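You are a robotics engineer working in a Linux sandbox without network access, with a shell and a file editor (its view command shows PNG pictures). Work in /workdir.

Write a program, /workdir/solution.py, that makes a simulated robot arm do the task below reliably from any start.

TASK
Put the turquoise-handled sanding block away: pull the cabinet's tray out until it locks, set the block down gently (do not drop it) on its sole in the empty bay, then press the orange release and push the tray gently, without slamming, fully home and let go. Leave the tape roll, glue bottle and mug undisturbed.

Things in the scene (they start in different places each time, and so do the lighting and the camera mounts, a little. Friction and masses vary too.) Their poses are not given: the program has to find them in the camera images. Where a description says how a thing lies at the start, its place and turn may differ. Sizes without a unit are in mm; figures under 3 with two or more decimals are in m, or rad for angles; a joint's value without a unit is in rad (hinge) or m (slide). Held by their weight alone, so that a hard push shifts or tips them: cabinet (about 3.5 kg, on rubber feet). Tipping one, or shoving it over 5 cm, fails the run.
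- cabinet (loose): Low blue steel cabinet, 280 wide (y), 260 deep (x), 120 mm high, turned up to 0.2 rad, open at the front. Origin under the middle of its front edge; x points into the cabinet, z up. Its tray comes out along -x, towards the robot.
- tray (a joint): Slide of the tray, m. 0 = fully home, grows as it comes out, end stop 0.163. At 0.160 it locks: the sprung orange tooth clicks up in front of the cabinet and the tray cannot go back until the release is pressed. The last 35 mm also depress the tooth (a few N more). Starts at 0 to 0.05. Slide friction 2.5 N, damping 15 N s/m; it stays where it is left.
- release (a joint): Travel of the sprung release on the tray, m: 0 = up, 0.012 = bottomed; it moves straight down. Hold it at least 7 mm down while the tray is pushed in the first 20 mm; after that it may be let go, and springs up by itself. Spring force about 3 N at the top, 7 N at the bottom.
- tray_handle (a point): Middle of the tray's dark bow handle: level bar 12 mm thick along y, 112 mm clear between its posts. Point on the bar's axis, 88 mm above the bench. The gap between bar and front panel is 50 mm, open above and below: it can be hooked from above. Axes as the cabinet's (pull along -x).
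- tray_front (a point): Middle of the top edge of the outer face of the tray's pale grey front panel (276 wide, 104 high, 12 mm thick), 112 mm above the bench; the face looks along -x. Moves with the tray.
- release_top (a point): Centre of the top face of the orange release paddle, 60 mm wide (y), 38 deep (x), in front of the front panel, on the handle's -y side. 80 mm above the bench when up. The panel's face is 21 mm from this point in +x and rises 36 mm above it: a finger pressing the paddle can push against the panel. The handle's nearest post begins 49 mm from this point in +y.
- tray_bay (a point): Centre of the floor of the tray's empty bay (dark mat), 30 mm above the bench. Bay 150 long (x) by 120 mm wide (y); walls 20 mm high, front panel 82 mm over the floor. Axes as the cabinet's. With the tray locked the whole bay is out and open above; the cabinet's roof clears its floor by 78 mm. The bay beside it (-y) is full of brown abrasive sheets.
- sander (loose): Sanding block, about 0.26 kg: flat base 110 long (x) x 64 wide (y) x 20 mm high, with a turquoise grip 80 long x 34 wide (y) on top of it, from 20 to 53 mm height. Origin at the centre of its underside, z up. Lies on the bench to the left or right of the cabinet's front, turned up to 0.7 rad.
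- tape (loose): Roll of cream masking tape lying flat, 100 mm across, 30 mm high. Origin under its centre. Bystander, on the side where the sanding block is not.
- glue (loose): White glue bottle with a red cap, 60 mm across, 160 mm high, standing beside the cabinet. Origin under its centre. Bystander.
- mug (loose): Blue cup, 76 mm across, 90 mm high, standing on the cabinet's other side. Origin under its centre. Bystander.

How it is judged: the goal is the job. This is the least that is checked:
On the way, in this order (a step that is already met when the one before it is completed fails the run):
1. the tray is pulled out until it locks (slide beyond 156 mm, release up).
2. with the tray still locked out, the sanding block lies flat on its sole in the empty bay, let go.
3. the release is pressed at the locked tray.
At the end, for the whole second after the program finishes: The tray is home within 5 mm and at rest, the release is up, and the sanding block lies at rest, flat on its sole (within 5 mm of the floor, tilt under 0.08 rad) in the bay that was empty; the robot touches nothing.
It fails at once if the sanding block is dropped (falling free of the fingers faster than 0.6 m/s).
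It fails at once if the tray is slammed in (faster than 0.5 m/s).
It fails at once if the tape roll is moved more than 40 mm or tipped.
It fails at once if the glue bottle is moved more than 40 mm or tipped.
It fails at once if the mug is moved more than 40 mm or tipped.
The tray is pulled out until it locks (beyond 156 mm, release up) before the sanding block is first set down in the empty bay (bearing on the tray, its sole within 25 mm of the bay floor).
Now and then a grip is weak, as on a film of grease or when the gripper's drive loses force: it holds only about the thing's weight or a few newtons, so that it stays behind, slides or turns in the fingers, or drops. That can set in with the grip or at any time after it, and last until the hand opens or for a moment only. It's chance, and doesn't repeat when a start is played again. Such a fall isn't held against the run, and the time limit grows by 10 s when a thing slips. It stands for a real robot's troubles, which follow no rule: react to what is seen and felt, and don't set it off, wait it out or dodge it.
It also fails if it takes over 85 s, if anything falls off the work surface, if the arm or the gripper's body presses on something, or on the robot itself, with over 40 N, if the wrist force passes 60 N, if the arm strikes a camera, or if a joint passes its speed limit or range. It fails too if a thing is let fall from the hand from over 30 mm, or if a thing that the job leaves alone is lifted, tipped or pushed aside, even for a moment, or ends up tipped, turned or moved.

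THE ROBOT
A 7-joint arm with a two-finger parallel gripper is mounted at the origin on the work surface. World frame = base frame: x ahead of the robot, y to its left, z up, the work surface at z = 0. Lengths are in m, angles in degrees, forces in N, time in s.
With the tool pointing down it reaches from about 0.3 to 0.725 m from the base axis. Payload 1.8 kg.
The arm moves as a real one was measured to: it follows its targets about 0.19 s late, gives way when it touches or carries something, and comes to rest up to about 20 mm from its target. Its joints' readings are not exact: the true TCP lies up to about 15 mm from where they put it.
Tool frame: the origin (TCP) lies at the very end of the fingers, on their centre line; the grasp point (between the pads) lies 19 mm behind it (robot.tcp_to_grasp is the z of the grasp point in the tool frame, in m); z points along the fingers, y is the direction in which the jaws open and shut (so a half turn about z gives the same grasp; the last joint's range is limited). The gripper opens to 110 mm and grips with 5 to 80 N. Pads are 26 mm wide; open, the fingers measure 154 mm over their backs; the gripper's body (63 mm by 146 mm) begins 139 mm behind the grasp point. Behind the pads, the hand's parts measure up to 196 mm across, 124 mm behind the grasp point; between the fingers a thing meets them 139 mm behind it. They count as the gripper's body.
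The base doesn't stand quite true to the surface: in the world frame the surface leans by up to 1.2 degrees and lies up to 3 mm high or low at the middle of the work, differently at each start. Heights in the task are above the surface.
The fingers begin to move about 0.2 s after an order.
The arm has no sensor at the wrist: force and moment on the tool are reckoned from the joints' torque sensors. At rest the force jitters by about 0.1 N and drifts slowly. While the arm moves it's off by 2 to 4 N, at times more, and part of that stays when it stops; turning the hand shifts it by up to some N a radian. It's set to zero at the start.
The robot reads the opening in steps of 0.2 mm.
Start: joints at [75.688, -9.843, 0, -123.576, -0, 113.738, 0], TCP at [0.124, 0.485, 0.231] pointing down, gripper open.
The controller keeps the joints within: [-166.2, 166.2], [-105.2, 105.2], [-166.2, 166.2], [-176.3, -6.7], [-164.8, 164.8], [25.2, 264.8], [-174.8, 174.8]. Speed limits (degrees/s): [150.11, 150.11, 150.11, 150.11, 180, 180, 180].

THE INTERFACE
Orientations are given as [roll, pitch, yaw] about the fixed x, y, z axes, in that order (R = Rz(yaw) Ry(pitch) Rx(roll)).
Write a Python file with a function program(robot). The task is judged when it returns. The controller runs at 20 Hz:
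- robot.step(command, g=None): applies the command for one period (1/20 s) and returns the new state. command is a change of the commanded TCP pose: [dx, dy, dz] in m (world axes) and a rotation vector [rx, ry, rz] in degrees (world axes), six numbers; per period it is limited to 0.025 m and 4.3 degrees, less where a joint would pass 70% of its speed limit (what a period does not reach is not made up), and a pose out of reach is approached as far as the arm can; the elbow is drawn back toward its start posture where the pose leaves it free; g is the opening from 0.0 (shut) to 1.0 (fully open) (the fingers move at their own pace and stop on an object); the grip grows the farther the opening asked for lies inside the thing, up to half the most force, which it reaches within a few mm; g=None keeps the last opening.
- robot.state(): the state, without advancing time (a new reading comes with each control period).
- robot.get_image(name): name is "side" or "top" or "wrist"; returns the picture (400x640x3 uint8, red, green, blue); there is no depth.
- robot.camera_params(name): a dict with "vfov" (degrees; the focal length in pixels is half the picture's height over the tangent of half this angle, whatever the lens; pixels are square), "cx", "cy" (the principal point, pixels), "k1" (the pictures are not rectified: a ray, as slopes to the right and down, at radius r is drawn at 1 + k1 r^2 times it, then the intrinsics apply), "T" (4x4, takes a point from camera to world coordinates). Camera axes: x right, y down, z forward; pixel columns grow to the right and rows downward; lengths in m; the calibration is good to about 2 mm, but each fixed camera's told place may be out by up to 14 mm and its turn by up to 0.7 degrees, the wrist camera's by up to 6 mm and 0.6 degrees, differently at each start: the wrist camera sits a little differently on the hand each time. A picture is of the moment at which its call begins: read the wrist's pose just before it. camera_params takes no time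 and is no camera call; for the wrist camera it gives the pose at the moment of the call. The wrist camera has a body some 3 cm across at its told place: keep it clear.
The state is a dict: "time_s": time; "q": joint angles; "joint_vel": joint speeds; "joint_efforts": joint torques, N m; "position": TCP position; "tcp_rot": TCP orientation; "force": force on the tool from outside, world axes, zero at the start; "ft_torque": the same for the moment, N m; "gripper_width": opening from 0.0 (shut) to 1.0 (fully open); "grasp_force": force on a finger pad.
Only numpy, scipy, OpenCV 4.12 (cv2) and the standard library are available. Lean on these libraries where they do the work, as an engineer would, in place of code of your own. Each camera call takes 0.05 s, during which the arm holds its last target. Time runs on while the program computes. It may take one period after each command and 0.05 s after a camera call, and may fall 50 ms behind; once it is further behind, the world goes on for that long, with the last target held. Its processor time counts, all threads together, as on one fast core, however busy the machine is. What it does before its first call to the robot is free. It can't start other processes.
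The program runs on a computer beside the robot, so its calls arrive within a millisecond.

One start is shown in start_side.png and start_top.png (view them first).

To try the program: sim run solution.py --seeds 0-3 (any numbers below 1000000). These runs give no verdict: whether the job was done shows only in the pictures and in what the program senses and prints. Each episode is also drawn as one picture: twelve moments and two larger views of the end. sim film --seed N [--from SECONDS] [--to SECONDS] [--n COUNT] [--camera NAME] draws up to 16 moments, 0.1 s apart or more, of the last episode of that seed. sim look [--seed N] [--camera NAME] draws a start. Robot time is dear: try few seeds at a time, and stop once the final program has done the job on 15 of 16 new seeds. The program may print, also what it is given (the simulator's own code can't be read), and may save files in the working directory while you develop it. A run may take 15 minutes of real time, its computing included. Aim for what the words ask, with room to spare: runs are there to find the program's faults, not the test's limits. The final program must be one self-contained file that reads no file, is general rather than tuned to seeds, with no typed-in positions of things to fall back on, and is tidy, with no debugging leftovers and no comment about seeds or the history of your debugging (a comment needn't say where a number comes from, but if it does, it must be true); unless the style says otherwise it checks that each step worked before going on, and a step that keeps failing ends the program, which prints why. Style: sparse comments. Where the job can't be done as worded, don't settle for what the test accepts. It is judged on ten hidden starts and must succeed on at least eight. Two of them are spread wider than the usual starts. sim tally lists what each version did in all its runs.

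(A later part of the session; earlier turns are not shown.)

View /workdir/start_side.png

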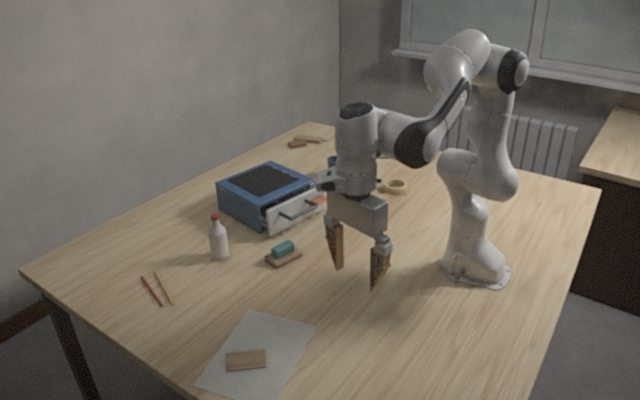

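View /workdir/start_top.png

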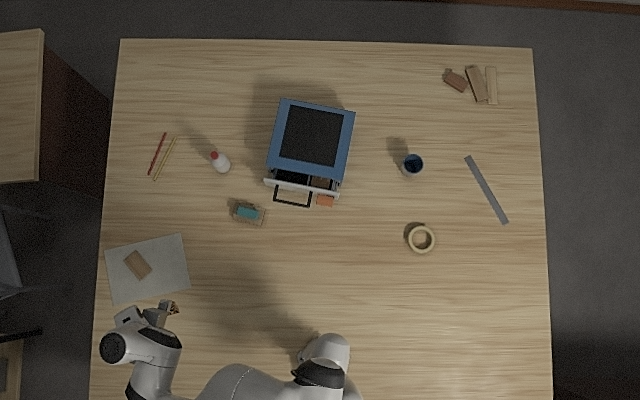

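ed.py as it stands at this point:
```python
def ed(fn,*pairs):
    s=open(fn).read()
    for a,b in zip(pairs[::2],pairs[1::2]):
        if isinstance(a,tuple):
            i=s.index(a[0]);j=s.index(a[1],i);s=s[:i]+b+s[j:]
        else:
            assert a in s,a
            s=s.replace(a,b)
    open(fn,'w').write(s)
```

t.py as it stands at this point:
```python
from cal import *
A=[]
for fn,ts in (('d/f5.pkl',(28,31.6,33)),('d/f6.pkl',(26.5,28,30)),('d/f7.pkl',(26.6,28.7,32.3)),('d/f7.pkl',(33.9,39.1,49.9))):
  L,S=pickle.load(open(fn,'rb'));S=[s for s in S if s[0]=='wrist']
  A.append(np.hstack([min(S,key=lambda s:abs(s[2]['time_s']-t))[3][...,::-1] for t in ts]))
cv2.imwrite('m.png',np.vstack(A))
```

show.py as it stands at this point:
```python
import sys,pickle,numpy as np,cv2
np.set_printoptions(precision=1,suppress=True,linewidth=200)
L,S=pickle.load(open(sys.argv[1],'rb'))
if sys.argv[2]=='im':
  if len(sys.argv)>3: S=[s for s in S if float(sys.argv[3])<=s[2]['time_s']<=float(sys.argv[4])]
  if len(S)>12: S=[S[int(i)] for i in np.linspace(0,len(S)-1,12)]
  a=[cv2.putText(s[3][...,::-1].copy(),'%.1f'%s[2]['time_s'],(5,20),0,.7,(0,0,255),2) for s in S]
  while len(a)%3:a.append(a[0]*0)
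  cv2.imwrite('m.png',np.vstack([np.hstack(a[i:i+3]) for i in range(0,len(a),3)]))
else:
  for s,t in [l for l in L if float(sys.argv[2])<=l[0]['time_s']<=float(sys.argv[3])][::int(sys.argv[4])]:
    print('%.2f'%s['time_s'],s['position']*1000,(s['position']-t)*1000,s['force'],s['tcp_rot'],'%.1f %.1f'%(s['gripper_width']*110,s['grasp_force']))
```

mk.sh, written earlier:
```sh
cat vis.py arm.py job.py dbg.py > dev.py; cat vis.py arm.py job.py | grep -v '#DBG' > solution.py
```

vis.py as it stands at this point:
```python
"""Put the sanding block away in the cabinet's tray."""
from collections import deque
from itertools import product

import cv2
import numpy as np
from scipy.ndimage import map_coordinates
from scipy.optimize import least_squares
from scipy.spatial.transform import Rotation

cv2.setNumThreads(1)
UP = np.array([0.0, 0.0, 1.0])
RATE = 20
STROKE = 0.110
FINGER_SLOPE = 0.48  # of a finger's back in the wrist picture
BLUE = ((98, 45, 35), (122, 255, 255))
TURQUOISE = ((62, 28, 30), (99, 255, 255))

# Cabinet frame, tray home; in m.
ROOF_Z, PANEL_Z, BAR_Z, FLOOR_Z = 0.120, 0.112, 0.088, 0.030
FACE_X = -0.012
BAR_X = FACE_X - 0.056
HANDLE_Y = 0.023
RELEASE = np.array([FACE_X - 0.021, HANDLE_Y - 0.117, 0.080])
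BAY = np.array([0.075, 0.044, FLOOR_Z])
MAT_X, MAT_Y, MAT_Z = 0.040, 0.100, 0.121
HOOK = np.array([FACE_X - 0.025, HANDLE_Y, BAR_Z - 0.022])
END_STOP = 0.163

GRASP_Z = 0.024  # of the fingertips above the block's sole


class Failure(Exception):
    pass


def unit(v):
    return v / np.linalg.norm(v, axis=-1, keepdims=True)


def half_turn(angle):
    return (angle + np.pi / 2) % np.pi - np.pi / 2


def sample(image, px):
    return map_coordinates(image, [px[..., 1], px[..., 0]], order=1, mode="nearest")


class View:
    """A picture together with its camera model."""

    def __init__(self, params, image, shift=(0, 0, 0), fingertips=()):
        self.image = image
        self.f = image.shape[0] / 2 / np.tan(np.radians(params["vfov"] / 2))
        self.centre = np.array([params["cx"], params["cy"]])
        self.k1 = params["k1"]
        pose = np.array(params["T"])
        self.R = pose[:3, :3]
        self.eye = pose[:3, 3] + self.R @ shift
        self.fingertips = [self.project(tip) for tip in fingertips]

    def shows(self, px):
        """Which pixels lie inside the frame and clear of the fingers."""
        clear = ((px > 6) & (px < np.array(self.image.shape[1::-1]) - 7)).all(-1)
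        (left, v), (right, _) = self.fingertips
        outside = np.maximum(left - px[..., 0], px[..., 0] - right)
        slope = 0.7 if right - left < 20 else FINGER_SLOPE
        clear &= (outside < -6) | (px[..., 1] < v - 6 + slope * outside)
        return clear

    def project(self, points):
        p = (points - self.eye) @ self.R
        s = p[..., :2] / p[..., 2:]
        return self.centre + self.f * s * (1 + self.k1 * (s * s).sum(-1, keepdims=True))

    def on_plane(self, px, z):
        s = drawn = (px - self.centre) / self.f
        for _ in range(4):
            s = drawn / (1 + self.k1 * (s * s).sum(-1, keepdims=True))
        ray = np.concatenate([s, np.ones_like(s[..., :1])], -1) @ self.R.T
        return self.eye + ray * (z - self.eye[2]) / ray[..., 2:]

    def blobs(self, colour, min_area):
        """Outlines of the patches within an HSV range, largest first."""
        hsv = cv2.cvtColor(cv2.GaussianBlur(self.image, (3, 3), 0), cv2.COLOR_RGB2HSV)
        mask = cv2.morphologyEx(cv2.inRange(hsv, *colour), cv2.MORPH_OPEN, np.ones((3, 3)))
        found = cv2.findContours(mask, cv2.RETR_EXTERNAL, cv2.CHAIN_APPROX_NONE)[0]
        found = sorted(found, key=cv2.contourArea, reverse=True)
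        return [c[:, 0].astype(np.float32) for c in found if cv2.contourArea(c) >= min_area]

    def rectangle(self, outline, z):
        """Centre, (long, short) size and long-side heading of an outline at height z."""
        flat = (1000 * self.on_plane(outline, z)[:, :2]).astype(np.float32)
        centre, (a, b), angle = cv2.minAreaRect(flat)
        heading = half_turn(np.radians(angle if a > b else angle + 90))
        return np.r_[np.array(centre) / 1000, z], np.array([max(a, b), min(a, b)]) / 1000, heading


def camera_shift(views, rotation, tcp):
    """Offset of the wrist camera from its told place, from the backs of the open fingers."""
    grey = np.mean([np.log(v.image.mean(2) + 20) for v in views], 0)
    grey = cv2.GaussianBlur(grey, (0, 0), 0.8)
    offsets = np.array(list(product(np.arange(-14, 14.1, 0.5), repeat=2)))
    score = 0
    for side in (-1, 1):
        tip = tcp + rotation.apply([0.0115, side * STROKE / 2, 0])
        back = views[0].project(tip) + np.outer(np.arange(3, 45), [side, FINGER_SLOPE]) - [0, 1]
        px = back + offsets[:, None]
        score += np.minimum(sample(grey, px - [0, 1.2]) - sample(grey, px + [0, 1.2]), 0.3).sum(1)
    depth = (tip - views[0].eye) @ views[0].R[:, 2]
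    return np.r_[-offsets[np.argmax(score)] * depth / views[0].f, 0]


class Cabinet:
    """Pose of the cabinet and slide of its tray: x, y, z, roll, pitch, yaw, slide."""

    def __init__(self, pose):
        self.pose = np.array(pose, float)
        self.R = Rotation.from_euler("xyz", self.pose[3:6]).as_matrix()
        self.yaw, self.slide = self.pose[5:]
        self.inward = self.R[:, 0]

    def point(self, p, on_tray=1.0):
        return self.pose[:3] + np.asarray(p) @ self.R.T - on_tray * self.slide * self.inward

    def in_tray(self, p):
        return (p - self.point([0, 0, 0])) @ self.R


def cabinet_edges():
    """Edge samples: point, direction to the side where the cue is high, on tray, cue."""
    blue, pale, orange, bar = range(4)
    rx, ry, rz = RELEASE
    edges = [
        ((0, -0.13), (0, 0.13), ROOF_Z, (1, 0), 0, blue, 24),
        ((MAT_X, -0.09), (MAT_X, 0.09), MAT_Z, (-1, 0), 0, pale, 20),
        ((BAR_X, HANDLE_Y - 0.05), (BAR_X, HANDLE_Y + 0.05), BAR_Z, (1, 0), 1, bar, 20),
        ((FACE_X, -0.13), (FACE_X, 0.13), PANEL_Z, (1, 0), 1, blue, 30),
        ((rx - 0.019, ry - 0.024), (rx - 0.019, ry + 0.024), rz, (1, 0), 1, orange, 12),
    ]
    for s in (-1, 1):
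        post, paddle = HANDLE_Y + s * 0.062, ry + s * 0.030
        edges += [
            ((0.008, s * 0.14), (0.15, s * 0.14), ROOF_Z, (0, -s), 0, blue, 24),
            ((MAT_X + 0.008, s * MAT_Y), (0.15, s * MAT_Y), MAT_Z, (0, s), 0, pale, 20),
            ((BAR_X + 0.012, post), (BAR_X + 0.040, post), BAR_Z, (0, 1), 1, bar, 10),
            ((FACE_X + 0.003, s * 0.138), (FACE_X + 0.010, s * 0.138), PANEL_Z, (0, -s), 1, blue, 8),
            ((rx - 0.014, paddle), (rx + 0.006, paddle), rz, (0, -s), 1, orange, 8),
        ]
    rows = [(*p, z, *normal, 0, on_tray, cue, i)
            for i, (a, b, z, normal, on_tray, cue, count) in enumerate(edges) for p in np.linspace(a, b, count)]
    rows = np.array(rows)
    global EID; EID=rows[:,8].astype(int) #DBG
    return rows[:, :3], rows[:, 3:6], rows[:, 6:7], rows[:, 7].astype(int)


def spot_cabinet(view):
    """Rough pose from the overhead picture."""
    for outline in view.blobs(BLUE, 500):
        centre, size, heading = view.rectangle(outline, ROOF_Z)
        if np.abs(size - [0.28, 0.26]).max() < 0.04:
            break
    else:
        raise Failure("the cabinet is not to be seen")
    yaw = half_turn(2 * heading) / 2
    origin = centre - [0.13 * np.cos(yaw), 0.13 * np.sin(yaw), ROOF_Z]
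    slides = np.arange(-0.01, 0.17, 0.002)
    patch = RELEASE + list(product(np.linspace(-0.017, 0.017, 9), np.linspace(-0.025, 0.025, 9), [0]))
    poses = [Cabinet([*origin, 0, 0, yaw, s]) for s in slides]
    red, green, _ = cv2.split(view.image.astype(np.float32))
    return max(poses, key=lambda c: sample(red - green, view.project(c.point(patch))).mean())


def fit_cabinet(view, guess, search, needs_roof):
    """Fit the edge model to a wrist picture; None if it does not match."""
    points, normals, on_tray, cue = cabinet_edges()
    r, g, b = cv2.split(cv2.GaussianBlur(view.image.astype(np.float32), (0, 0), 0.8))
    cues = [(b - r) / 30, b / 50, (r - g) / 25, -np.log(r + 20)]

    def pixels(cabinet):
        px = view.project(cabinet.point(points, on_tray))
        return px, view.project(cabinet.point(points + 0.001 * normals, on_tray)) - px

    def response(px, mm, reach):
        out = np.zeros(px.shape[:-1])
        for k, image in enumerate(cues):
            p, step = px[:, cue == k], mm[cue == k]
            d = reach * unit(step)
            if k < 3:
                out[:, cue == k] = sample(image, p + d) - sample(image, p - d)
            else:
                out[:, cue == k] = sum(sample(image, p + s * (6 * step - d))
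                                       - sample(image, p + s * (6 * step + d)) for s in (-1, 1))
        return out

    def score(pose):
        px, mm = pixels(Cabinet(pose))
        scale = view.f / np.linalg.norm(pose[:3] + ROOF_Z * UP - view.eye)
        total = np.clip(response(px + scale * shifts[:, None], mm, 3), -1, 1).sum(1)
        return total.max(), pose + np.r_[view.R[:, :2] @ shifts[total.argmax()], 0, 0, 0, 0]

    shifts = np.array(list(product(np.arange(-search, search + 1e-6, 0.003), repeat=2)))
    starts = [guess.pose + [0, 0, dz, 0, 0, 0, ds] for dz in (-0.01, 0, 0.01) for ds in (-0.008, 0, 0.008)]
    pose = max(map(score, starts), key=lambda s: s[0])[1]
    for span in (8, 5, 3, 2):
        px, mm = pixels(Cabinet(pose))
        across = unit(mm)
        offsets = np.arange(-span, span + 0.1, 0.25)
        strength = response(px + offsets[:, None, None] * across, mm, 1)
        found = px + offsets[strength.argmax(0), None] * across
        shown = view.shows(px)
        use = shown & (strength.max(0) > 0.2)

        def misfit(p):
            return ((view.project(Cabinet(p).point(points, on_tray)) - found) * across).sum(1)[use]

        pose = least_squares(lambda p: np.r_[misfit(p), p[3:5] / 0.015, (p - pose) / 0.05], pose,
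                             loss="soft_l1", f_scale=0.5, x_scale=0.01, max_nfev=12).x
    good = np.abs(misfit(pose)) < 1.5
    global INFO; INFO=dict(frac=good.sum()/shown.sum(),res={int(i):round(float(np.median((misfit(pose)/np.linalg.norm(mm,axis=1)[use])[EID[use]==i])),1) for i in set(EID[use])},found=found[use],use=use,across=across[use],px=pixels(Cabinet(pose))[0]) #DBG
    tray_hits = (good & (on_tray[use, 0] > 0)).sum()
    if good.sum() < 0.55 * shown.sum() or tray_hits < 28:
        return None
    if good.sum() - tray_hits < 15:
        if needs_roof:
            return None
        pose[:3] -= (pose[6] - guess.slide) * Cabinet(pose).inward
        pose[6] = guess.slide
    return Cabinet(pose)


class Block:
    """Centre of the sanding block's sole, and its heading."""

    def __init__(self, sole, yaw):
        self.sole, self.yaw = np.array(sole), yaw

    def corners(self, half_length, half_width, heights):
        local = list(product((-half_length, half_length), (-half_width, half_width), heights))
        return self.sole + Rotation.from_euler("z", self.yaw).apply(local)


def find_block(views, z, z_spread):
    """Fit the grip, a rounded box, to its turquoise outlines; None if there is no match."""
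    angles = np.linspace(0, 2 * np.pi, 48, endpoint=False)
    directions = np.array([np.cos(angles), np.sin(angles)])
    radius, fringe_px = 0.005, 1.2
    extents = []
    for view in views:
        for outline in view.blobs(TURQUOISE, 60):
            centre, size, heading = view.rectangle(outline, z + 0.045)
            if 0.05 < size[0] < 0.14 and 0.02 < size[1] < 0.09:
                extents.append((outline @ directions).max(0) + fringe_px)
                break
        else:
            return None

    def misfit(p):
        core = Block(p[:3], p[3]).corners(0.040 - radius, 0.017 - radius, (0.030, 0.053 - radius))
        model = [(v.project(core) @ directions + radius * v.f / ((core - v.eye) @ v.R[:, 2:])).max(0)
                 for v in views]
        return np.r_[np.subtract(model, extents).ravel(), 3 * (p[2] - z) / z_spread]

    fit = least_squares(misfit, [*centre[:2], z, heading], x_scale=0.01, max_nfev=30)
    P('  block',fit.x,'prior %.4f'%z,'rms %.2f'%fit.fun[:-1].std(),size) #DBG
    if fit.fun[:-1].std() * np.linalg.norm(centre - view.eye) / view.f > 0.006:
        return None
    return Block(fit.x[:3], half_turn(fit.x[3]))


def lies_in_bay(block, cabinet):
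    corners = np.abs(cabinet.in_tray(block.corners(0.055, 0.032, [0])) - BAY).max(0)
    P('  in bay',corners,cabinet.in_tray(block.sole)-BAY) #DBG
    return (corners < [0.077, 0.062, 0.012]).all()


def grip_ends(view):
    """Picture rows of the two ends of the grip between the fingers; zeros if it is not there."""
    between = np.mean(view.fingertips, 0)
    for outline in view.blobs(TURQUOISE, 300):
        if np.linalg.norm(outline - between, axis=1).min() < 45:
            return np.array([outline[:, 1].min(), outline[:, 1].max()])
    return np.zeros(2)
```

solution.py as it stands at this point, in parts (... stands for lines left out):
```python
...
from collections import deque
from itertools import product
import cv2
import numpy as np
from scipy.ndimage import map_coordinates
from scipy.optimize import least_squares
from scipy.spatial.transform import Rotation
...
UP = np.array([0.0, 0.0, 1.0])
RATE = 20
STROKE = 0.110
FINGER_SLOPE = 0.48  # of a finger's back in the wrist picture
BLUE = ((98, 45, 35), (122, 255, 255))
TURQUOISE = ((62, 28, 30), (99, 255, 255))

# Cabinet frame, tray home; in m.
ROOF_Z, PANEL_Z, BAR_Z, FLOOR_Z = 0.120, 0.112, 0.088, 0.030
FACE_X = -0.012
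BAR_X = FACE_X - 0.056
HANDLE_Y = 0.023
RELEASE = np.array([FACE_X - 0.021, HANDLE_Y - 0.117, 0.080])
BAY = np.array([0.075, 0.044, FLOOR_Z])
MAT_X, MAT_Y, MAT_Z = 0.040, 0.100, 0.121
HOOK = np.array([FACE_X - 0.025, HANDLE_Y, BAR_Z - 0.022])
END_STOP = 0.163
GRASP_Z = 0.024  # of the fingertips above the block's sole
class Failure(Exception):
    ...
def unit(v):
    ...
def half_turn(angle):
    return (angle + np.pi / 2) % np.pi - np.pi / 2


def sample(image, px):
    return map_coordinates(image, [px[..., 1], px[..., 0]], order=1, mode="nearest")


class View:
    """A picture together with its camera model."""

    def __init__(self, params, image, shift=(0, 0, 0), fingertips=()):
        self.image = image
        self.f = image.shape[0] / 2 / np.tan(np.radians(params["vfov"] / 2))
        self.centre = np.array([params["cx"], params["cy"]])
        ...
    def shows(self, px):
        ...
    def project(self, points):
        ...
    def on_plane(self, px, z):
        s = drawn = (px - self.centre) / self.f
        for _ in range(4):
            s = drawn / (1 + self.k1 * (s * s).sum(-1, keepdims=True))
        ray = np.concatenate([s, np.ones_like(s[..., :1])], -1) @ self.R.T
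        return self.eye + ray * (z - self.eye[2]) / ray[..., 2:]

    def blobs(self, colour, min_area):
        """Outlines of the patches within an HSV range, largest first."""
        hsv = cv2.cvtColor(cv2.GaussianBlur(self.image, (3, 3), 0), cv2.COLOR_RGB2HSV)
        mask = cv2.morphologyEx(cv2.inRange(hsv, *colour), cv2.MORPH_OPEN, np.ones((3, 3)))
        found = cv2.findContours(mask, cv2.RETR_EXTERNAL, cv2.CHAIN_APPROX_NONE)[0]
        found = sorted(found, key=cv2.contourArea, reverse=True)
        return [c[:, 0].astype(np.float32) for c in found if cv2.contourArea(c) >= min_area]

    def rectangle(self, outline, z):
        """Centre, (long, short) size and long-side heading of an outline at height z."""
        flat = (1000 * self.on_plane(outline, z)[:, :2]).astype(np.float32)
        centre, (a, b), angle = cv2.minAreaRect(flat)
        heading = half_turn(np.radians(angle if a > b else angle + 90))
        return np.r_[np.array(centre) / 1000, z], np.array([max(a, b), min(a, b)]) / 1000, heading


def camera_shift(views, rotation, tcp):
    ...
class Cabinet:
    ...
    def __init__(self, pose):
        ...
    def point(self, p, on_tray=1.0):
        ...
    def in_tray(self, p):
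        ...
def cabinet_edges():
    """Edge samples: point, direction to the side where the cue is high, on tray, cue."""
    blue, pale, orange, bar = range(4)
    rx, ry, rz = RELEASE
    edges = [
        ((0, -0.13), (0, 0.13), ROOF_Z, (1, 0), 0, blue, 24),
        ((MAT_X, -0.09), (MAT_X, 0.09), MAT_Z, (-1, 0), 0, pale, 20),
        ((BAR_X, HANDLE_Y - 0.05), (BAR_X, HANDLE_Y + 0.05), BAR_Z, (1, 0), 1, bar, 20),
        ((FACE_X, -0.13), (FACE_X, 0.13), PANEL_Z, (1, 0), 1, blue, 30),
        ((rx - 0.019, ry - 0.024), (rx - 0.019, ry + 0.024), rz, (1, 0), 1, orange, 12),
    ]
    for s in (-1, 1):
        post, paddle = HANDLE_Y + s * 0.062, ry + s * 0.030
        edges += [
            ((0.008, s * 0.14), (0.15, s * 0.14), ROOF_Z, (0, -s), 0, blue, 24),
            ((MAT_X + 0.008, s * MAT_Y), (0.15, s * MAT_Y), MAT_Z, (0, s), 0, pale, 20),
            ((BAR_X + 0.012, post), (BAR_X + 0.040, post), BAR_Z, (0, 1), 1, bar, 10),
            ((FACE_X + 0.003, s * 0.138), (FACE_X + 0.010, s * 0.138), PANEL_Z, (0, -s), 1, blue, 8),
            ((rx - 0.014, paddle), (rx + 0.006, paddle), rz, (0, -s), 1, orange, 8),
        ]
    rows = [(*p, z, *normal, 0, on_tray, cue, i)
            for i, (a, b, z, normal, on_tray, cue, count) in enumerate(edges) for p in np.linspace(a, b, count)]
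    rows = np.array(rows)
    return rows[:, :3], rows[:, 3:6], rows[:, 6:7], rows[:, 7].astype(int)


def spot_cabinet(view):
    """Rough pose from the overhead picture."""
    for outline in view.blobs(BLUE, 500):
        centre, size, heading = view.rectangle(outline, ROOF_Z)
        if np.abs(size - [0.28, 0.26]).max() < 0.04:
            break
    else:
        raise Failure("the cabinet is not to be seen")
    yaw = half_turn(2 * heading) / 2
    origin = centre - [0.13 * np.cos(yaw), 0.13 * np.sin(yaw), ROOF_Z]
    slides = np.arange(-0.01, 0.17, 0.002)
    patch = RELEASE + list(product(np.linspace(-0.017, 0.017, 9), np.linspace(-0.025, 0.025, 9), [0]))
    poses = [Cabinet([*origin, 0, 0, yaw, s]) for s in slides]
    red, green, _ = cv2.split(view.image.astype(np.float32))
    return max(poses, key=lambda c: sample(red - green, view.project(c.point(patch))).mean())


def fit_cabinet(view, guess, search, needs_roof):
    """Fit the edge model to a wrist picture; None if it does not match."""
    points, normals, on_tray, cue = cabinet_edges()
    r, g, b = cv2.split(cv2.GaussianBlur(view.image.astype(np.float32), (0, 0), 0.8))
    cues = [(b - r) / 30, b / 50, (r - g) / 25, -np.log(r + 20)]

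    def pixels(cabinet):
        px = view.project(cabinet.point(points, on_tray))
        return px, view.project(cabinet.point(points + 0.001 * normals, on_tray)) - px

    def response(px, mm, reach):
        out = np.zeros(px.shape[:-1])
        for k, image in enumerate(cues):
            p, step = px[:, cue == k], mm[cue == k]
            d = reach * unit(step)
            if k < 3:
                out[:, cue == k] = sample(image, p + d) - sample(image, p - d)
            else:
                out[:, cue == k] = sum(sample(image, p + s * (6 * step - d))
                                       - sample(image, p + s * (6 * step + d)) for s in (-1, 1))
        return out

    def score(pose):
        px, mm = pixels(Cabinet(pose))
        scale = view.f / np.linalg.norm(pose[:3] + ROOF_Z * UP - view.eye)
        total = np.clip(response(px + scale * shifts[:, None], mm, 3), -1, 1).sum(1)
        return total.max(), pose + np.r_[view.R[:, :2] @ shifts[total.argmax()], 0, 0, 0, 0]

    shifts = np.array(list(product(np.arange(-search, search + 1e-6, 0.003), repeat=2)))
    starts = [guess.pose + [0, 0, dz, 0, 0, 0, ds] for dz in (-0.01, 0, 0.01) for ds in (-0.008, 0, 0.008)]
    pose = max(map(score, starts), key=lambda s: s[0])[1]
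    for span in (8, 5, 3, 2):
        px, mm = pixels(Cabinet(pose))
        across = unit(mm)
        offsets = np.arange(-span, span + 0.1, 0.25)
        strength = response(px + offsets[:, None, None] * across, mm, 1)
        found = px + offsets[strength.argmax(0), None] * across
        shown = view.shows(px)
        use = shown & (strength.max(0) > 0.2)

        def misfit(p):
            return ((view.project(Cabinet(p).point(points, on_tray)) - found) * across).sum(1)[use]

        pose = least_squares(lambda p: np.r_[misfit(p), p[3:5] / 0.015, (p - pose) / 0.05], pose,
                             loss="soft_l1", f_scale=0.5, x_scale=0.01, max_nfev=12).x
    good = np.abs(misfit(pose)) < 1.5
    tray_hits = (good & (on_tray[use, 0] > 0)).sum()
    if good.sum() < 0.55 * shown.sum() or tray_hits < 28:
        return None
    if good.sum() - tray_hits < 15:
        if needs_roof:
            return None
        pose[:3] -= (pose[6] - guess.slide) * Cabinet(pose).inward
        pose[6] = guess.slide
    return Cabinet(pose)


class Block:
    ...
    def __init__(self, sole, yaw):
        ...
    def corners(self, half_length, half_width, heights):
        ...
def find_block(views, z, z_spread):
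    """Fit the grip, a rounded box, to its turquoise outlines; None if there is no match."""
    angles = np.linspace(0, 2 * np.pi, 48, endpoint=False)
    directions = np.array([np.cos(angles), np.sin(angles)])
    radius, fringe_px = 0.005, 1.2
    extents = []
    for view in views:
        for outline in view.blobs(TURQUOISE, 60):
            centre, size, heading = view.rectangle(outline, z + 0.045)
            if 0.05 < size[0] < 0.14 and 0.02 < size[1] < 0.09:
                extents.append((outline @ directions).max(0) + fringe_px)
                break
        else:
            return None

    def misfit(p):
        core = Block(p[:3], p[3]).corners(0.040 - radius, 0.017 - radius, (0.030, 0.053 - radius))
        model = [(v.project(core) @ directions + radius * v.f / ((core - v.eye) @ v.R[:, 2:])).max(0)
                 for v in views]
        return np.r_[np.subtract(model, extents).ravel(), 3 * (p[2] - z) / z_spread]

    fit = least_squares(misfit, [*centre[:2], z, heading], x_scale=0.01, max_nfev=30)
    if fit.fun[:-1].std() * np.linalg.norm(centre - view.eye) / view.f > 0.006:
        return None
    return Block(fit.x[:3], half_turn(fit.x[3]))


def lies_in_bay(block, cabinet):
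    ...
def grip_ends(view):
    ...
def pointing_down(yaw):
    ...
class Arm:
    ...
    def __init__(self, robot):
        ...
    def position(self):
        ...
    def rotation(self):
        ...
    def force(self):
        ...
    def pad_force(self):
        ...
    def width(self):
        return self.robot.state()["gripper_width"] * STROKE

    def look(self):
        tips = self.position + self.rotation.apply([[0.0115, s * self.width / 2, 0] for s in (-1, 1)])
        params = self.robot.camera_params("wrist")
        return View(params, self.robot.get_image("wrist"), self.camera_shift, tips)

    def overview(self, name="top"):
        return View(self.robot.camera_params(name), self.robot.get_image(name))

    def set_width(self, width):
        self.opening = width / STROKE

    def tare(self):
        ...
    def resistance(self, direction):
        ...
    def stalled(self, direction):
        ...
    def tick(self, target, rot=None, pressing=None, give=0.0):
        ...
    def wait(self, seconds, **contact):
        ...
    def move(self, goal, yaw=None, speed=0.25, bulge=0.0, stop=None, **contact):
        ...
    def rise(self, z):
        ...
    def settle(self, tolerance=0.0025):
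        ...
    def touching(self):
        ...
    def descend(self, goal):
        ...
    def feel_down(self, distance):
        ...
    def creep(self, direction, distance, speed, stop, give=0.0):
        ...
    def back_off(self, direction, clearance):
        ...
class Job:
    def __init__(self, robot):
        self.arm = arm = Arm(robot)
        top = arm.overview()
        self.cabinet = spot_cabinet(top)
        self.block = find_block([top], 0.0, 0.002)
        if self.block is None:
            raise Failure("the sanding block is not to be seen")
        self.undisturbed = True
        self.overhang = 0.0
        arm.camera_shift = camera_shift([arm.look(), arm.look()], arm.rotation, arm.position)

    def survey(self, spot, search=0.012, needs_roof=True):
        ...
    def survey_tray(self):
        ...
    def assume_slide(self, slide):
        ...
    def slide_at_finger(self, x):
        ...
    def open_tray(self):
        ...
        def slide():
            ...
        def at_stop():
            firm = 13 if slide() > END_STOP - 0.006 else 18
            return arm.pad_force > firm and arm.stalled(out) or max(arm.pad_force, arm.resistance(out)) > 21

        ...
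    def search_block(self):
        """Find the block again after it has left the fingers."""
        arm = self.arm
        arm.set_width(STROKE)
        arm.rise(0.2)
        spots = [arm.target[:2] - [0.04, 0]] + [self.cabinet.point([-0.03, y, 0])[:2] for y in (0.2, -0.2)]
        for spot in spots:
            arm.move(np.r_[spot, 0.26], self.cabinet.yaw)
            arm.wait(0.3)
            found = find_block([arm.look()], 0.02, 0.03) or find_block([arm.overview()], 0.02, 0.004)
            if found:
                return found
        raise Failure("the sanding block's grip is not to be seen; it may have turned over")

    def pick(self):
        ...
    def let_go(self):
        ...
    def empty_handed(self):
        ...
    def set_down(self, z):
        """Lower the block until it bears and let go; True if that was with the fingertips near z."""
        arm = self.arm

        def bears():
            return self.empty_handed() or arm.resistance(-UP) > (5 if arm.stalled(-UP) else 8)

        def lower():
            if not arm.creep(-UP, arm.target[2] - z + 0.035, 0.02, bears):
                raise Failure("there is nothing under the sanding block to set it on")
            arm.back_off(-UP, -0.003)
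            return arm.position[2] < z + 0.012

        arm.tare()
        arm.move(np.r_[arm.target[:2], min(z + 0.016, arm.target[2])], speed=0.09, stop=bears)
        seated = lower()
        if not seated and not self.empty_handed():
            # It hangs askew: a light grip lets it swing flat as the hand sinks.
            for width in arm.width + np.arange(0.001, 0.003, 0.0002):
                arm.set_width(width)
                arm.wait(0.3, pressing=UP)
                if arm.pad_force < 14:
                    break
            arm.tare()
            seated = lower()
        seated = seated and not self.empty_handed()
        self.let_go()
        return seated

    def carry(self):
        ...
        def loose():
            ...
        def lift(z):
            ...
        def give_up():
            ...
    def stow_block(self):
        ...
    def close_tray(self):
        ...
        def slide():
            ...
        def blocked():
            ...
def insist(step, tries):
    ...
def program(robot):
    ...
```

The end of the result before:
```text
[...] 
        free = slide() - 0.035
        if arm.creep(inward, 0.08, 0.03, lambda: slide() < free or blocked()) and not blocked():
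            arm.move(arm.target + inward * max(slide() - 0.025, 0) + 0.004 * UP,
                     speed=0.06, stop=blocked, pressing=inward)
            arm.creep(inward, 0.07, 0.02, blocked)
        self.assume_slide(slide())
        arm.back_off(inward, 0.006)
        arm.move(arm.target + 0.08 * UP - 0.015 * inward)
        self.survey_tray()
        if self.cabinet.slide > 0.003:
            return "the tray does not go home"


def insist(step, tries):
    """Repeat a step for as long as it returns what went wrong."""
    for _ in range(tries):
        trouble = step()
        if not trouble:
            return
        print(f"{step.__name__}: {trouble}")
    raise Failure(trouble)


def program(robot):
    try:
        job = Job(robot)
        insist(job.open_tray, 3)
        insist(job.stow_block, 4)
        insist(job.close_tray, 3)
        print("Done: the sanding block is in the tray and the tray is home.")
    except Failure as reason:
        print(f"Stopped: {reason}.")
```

```bash
cd /workdir; python3 - <<'E'
from ed import ed
ed('vis.py',("    rows = [(*p","    return rows[:, :3]"),'''    rows = np.array([(*p, z, *normal, 0, on_tray, cue)
                     for a, b, z, normal, on_tray, cue, count in edges for p in np.linspace(a, b, count)])
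''',
("    global INFO;","    tray_hits"),"    global INFO; INFO=dict(frac=good.sum()/shown.sum()) #DBG\n",
("    for outline in view.blobs(BLUE, 500):","        centre, size"),'''    # The second set of outlines is rid of the mug, should its blue merge with the cabinet's.
    for outline in view.blobs(BLUE, 500) + view.blobs(BLUE, 500, min_width=37):
''',
("    def blobs(","    def rectangle"),'''    def blobs(self, colour, min_area, min_width=0):
        """Outlines of the patches within an HSV range, largest first."""
        hsv = cv2.cvtColor(cv2.GaussianBlur(self.image, (3, 3), 0), cv2.COLOR_RGB2HSV)
        mask = cv2.inRange(hsv, *colour)
        found = outlines(mask, np.ones((3, 3)))
        if min_width:
            cv2.drawContours(mask, found, -1, 255, cv2.FILLED)
            found = outlines(mask, cv2.getStructuringElement(cv2.MORPH_ELLIPSE, (min_width, min_width)))
        return [c[:, 0].astype(np.float32) for c in found if cv2.contourArea(c) >= min_area]

''',
"class View:",'''def outlines(mask, kernel):
    opened = cv2.morphologyEx(mask, cv2.MORPH_OPEN, kernel)
    found = cv2.findContours(opened, cv2.RETR_EXTERNAL, cv2.CHAIN_APPROX_NONE)[0]
    return sorted(found, key=cv2.contourArea, reverse=True)


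class View:''',
"    blue, pale, orange, bar = range(4)\n","",", blue, ",", BLUENESS, ",", pale, ",", PALENESS, ",", orange, ",", REDNESS, ",", bar, ",", DARK_BAR, ",
"\n# Cabinet frame","BLUENESS, PALENESS, REDNESS, DARK_BAR = range(4)\n\n# Cabinet frame",
"cues = [(b - r) / 30, b / 50, (r - g) / 25, -np.log(r + 20)]","cues = {BLUENESS: (b - r) / 30, PALENESS: b / 50, REDNESS: (r - g) / 25, DARK_BAR: -np.log(r + 20)}",
"in enumerate(cues):","in cues.items():","if k < 3:","if k != DARK_BAR:")
ed('arm.py','overview(self, name="top")','overview(self)','camera_params(name), self.robot.get_image(name)','camera_params("top"), self.robot.get_image("top")')
ed('job.py','''        if self.block is None:
            raise Failure("the sanding block is not to be seen")
''','',"Find the block again after it has left the fingers.","Look around for the block when its place is not known.",
"# It hangs askew: a light grip lets it swing flat as the hand sinks.","# It hangs askew: ease the grip and sink as far as it goes before letting go.",
"return arm.pad_force > firm and arm.stalled(out) or max","return (arm.pad_force > firm and arm.stalled(out)) or max")
E
sh mk.sh; cat > t.py <<'E'
import pickle,glob
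from solution import *
for fn in sorted(glob.glob('d/g_*')):
  D=pickle.load(open(fn,'rb'));p,im=D[0][1],D[0][3];v=View(p,im);c=spot_cabinet(v);b=find_block([v],0,.002);o=[]
  m=im.copy();cv2.circle(m,tuple(v.project(c.point([.04,.172,.12],0)).astype(int)),13,(30,50,80),-1)
  for t in [m]+[np.clip(im*np.array(k),0,255).astype('u1') for k in (.6,1.5,(1.1,1,.9),(.92,1,1.08))]:
    w=View(p,t);bb=find_block([w],0,.002);o+=[round(1000*abs(spot_cabinet(w).pose-c.pose).max()),bb and round(1000*abs(bb.sole-b.sole).max())]
  print(o)
E
python3 t.py; sim run solution.py --seeds 100-107 | grep -v -e printed
```

```text
[4, 0, 2, 0, 6, 0, 12, 0, 4, 0]
[10, 0, 5, 0, 3, 0, 3, 0, 8, 0]
[5, 0, 2, 0, 0, 0, 5, 1, 8, 0]
[3, 0, 0, 1, 4, 1, 7, 0, 2, 1]
[2, 0, 3, 0, 2, 0, 2, 1, 4, 0]
[9, 0, 9, 0, 3, 0, 8, None, 3, 0]
[1, 0, 2, 0, 1, 0, 2, 1, 4, 0]
[5, 0, 11, 0, 5, 0, 4, 1, 3, 1]
[6, 0, 2, 0, 2, 0, 7, 1, 4, 0]
[2, 0, 2, 1, 0, 1, 11, 1, 2, 449]
[10, 0, 3, 0, 2, 0, 5, 1, 2, 0]
[7, 0, 4, 1, 5, 1, 10, None, 4, 0]
seed 100: ran (45.01 s, 0.06 s of it while the program computed)
  peaks (forces smoothed over 0.04 s; joint_speed as a share of its limit): {'wrist_N': 14.06, 'joint_speed': 0.52}
    Done: the sanding block is in the tray and the tray is home.
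seed 101: ran (45.56 s, 0.06 s of it while the program computed)
  peaks (forces smoothed over 0.04 s; joint_speed as a share of its limit): {'wrist_N': 16.2, 'joint_speed': 0.29}
    Done: the sanding block is in the tray and the tray is home.
seed 102: ran (43.9 s, 0.05 s of it while the program computed)
  peaks (forces smoothed over 0.04 s; joint_speed as a share of its limit): {'wrist_N': 16.11, 'joint_speed': 0.4}
    Done: the sanding block is in the tray and the tray is home.
seed 103: ran (43.81 s, 0.06 s of it while the program computed)
  peaks (forces smoothed over 0.04 s; joint_speed as a share of its limit): {'wrist_N': 17.71, 'joint_speed': 0.27}
    Done: the sanding block is in the tray and the tray is home.
seed 104: ran (44.55 s, 0.05 s of it while the program computed)
  peaks (forces smoothed over 0.04 s; joint_speed as a share of its limit): {'wrist_N': 14.53, 'joint_speed': 0.39}
    Done: the sanding block is in the tray and the tray is home.
seed 105: ran (44.86 s, 0.06 s of it while the program computed)
  peaks (forces smoothed over 0.04 s; joint_speed as a share of its limit): {'wrist_N': 15.69, 'joint_speed': 0.31}
    Done: the sanding block is in the tray and the tray is home.
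seed 106: ran (60.45 s, 0.05 s of it while the program computed)
  peaks (forces smoothed over 0.04 s; joint_speed as a share of its limit): {'wrist_N': 29.9, 'joint_speed': 0.45}
    stow_block: the sanding block is not where it was seen
    stow_block: the sanding block is not where it was seen
    stow_block: the sanding block is not where it was seen
    Done: the sanding block is in the tray and the tray is home.
seed 107: ran (44.75 s, 0.05 s of it while the program computed)
  peaks (forces smoothed over 0.04 s; joint_speed as a share of its limit): {'wrist_N': 16.44, 'joint_speed': 0.27}
    Done: the sanding block is in the tray and the tray is home.
seed 100 drawn, picture: /workdir/pics/film_55_100.png
seed 101 drawn, picture: /workdir/pics/film_55_101.png
seed 102 drawn, picture: /workdir/pics/film_55_102.png
seed 103 drawn, picture: /workdir/pics/film_55_103.png
seed 104 drawn, picture: /workdir/pics/film_55_104.png
seed 105 drawn, picture: /workdir/pics/film_55_105.png
seed 106 drawn, picture: /workdir/pics/film_55_106.png
seed 107 drawn, picture: /workdir/pics/film_55_107.png
8 run
```

```bash
cd /workdir; sim run dev.py --seeds 106 | tee o.txt; k=$(grep LOG o.txt|awk '{print $2}'); cp d/r_$k.pkl d/s106.pkl; python3 show.py d/s106.pkl im 14 38
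```

View /workdir/m.png

View /workdir/pics/film_55_106.png

```text
seed 106: ran (55.31 s, 0.06 s of it while the program computed)
  peaks (forces smoothed over 0.04 s; joint_speed as a share of its limit): {'wrist_N': 24.16, 'joint_speed': 0.45}
  printed:
    0.1   block [ 0.4714 -0.3485 -0.0001 -0.9458] prior 0.0000 rms 0.56 [0.0777 0.033 ]
    3.3   cab [ 0.6409 -0.0747  0.0038 -0.0151 -0.0197 -0.022   0.0482] 0.87
    6.3 pull
    10.0 pulled 0.1621 14.0277 [15.7021 -0.7162 -5.5037]
    12.9   cab [ 0.6398 -0.0787  0.0042 -0.0017 -0.0196 -0.0256  0.164 ] 0.93
    14.5   block [ 0.4626 -0.3535 -0.0081 -0.9505] prior 0.0042 rms 0.28 [0.0757 0.0318]
    stow_block: the sanding block is not where it was seen
    18.4   block [ 0.4565 -0.3555 -0.0165 -0.9644] prior 0.0200 rms 0.45 [0.0736 0.0305]
    19.8   block [ 0.4632 -0.3526 -0.0092 -0.9498] prior -0.0165 rms 0.28 [0.0811 0.0331]
    stow_block: the sanding block is not where it was seen
    23.7   block [ 0.4564 -0.3557 -0.017  -0.9618] prior 0.0200 rms 0.46 [0.0738 0.0304]
    25.1   block [ 0.4631 -0.3528 -0.0103 -0.9505] prior -0.0170 rms 0.33 [0.082  0.0328]
    26.4   block [ 0.4625 -0.3514 -0.0659 -0.9268] prior -0.0170 rms 5.61 [0.0519 0.0343]
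    28.5 base [ 0.0009 -0.0005  0.0806] 22.4437
    31.0 grasp 0.032 84.186 [ 0.0011 -0.0019  0.0823]
    31.6   hold [190. 305.] [190. 305.] 0.032 82.9734
    32.8   hold [190. 305.] [190. 305.] 0.032 82.9843
    37.7 down -0.0047 6.8679 0.032 84.0331
    40.8   cab [ 0.6383 -0.0763  0.0043 -0.0093 -0.01   -0.0193  0.1607] 0.80
    40.9   block [ 0.5524 -0.0357  0.0308 -0.0307] prior 0.0330 rms 0.33 [0.079  0.0329]
    40.9   in bay [0.0561 0.038  0.0031] [-0.0007 -0.0053 -0.0023]
    42.2   cab [ 0.6366 -0.072   0.002  -0.0033 -0.0104 -0.0185  0.1607] 0.90
    44.9 touch [-0.0035 -0.0006 -0.0019] 1.9123
    45.7 pressed 0.0091 5.6198
    47.3 unlocked 0.0102 6.163
    51.3 pushed -0.0038 0.0046 18.2203 [-10.5175  -1.0505   9.1392]
    54.0   cab [ 0.6408 -0.0756  0.0041 -0.0051 -0.0198 -0.0224  0.0002] 0.79
    Done: the sanding block is in the tray and the tray is home.
    LOG 281915
seed 106 drawn, picture: /workdir/pics/film_56_106.png
1 run
```

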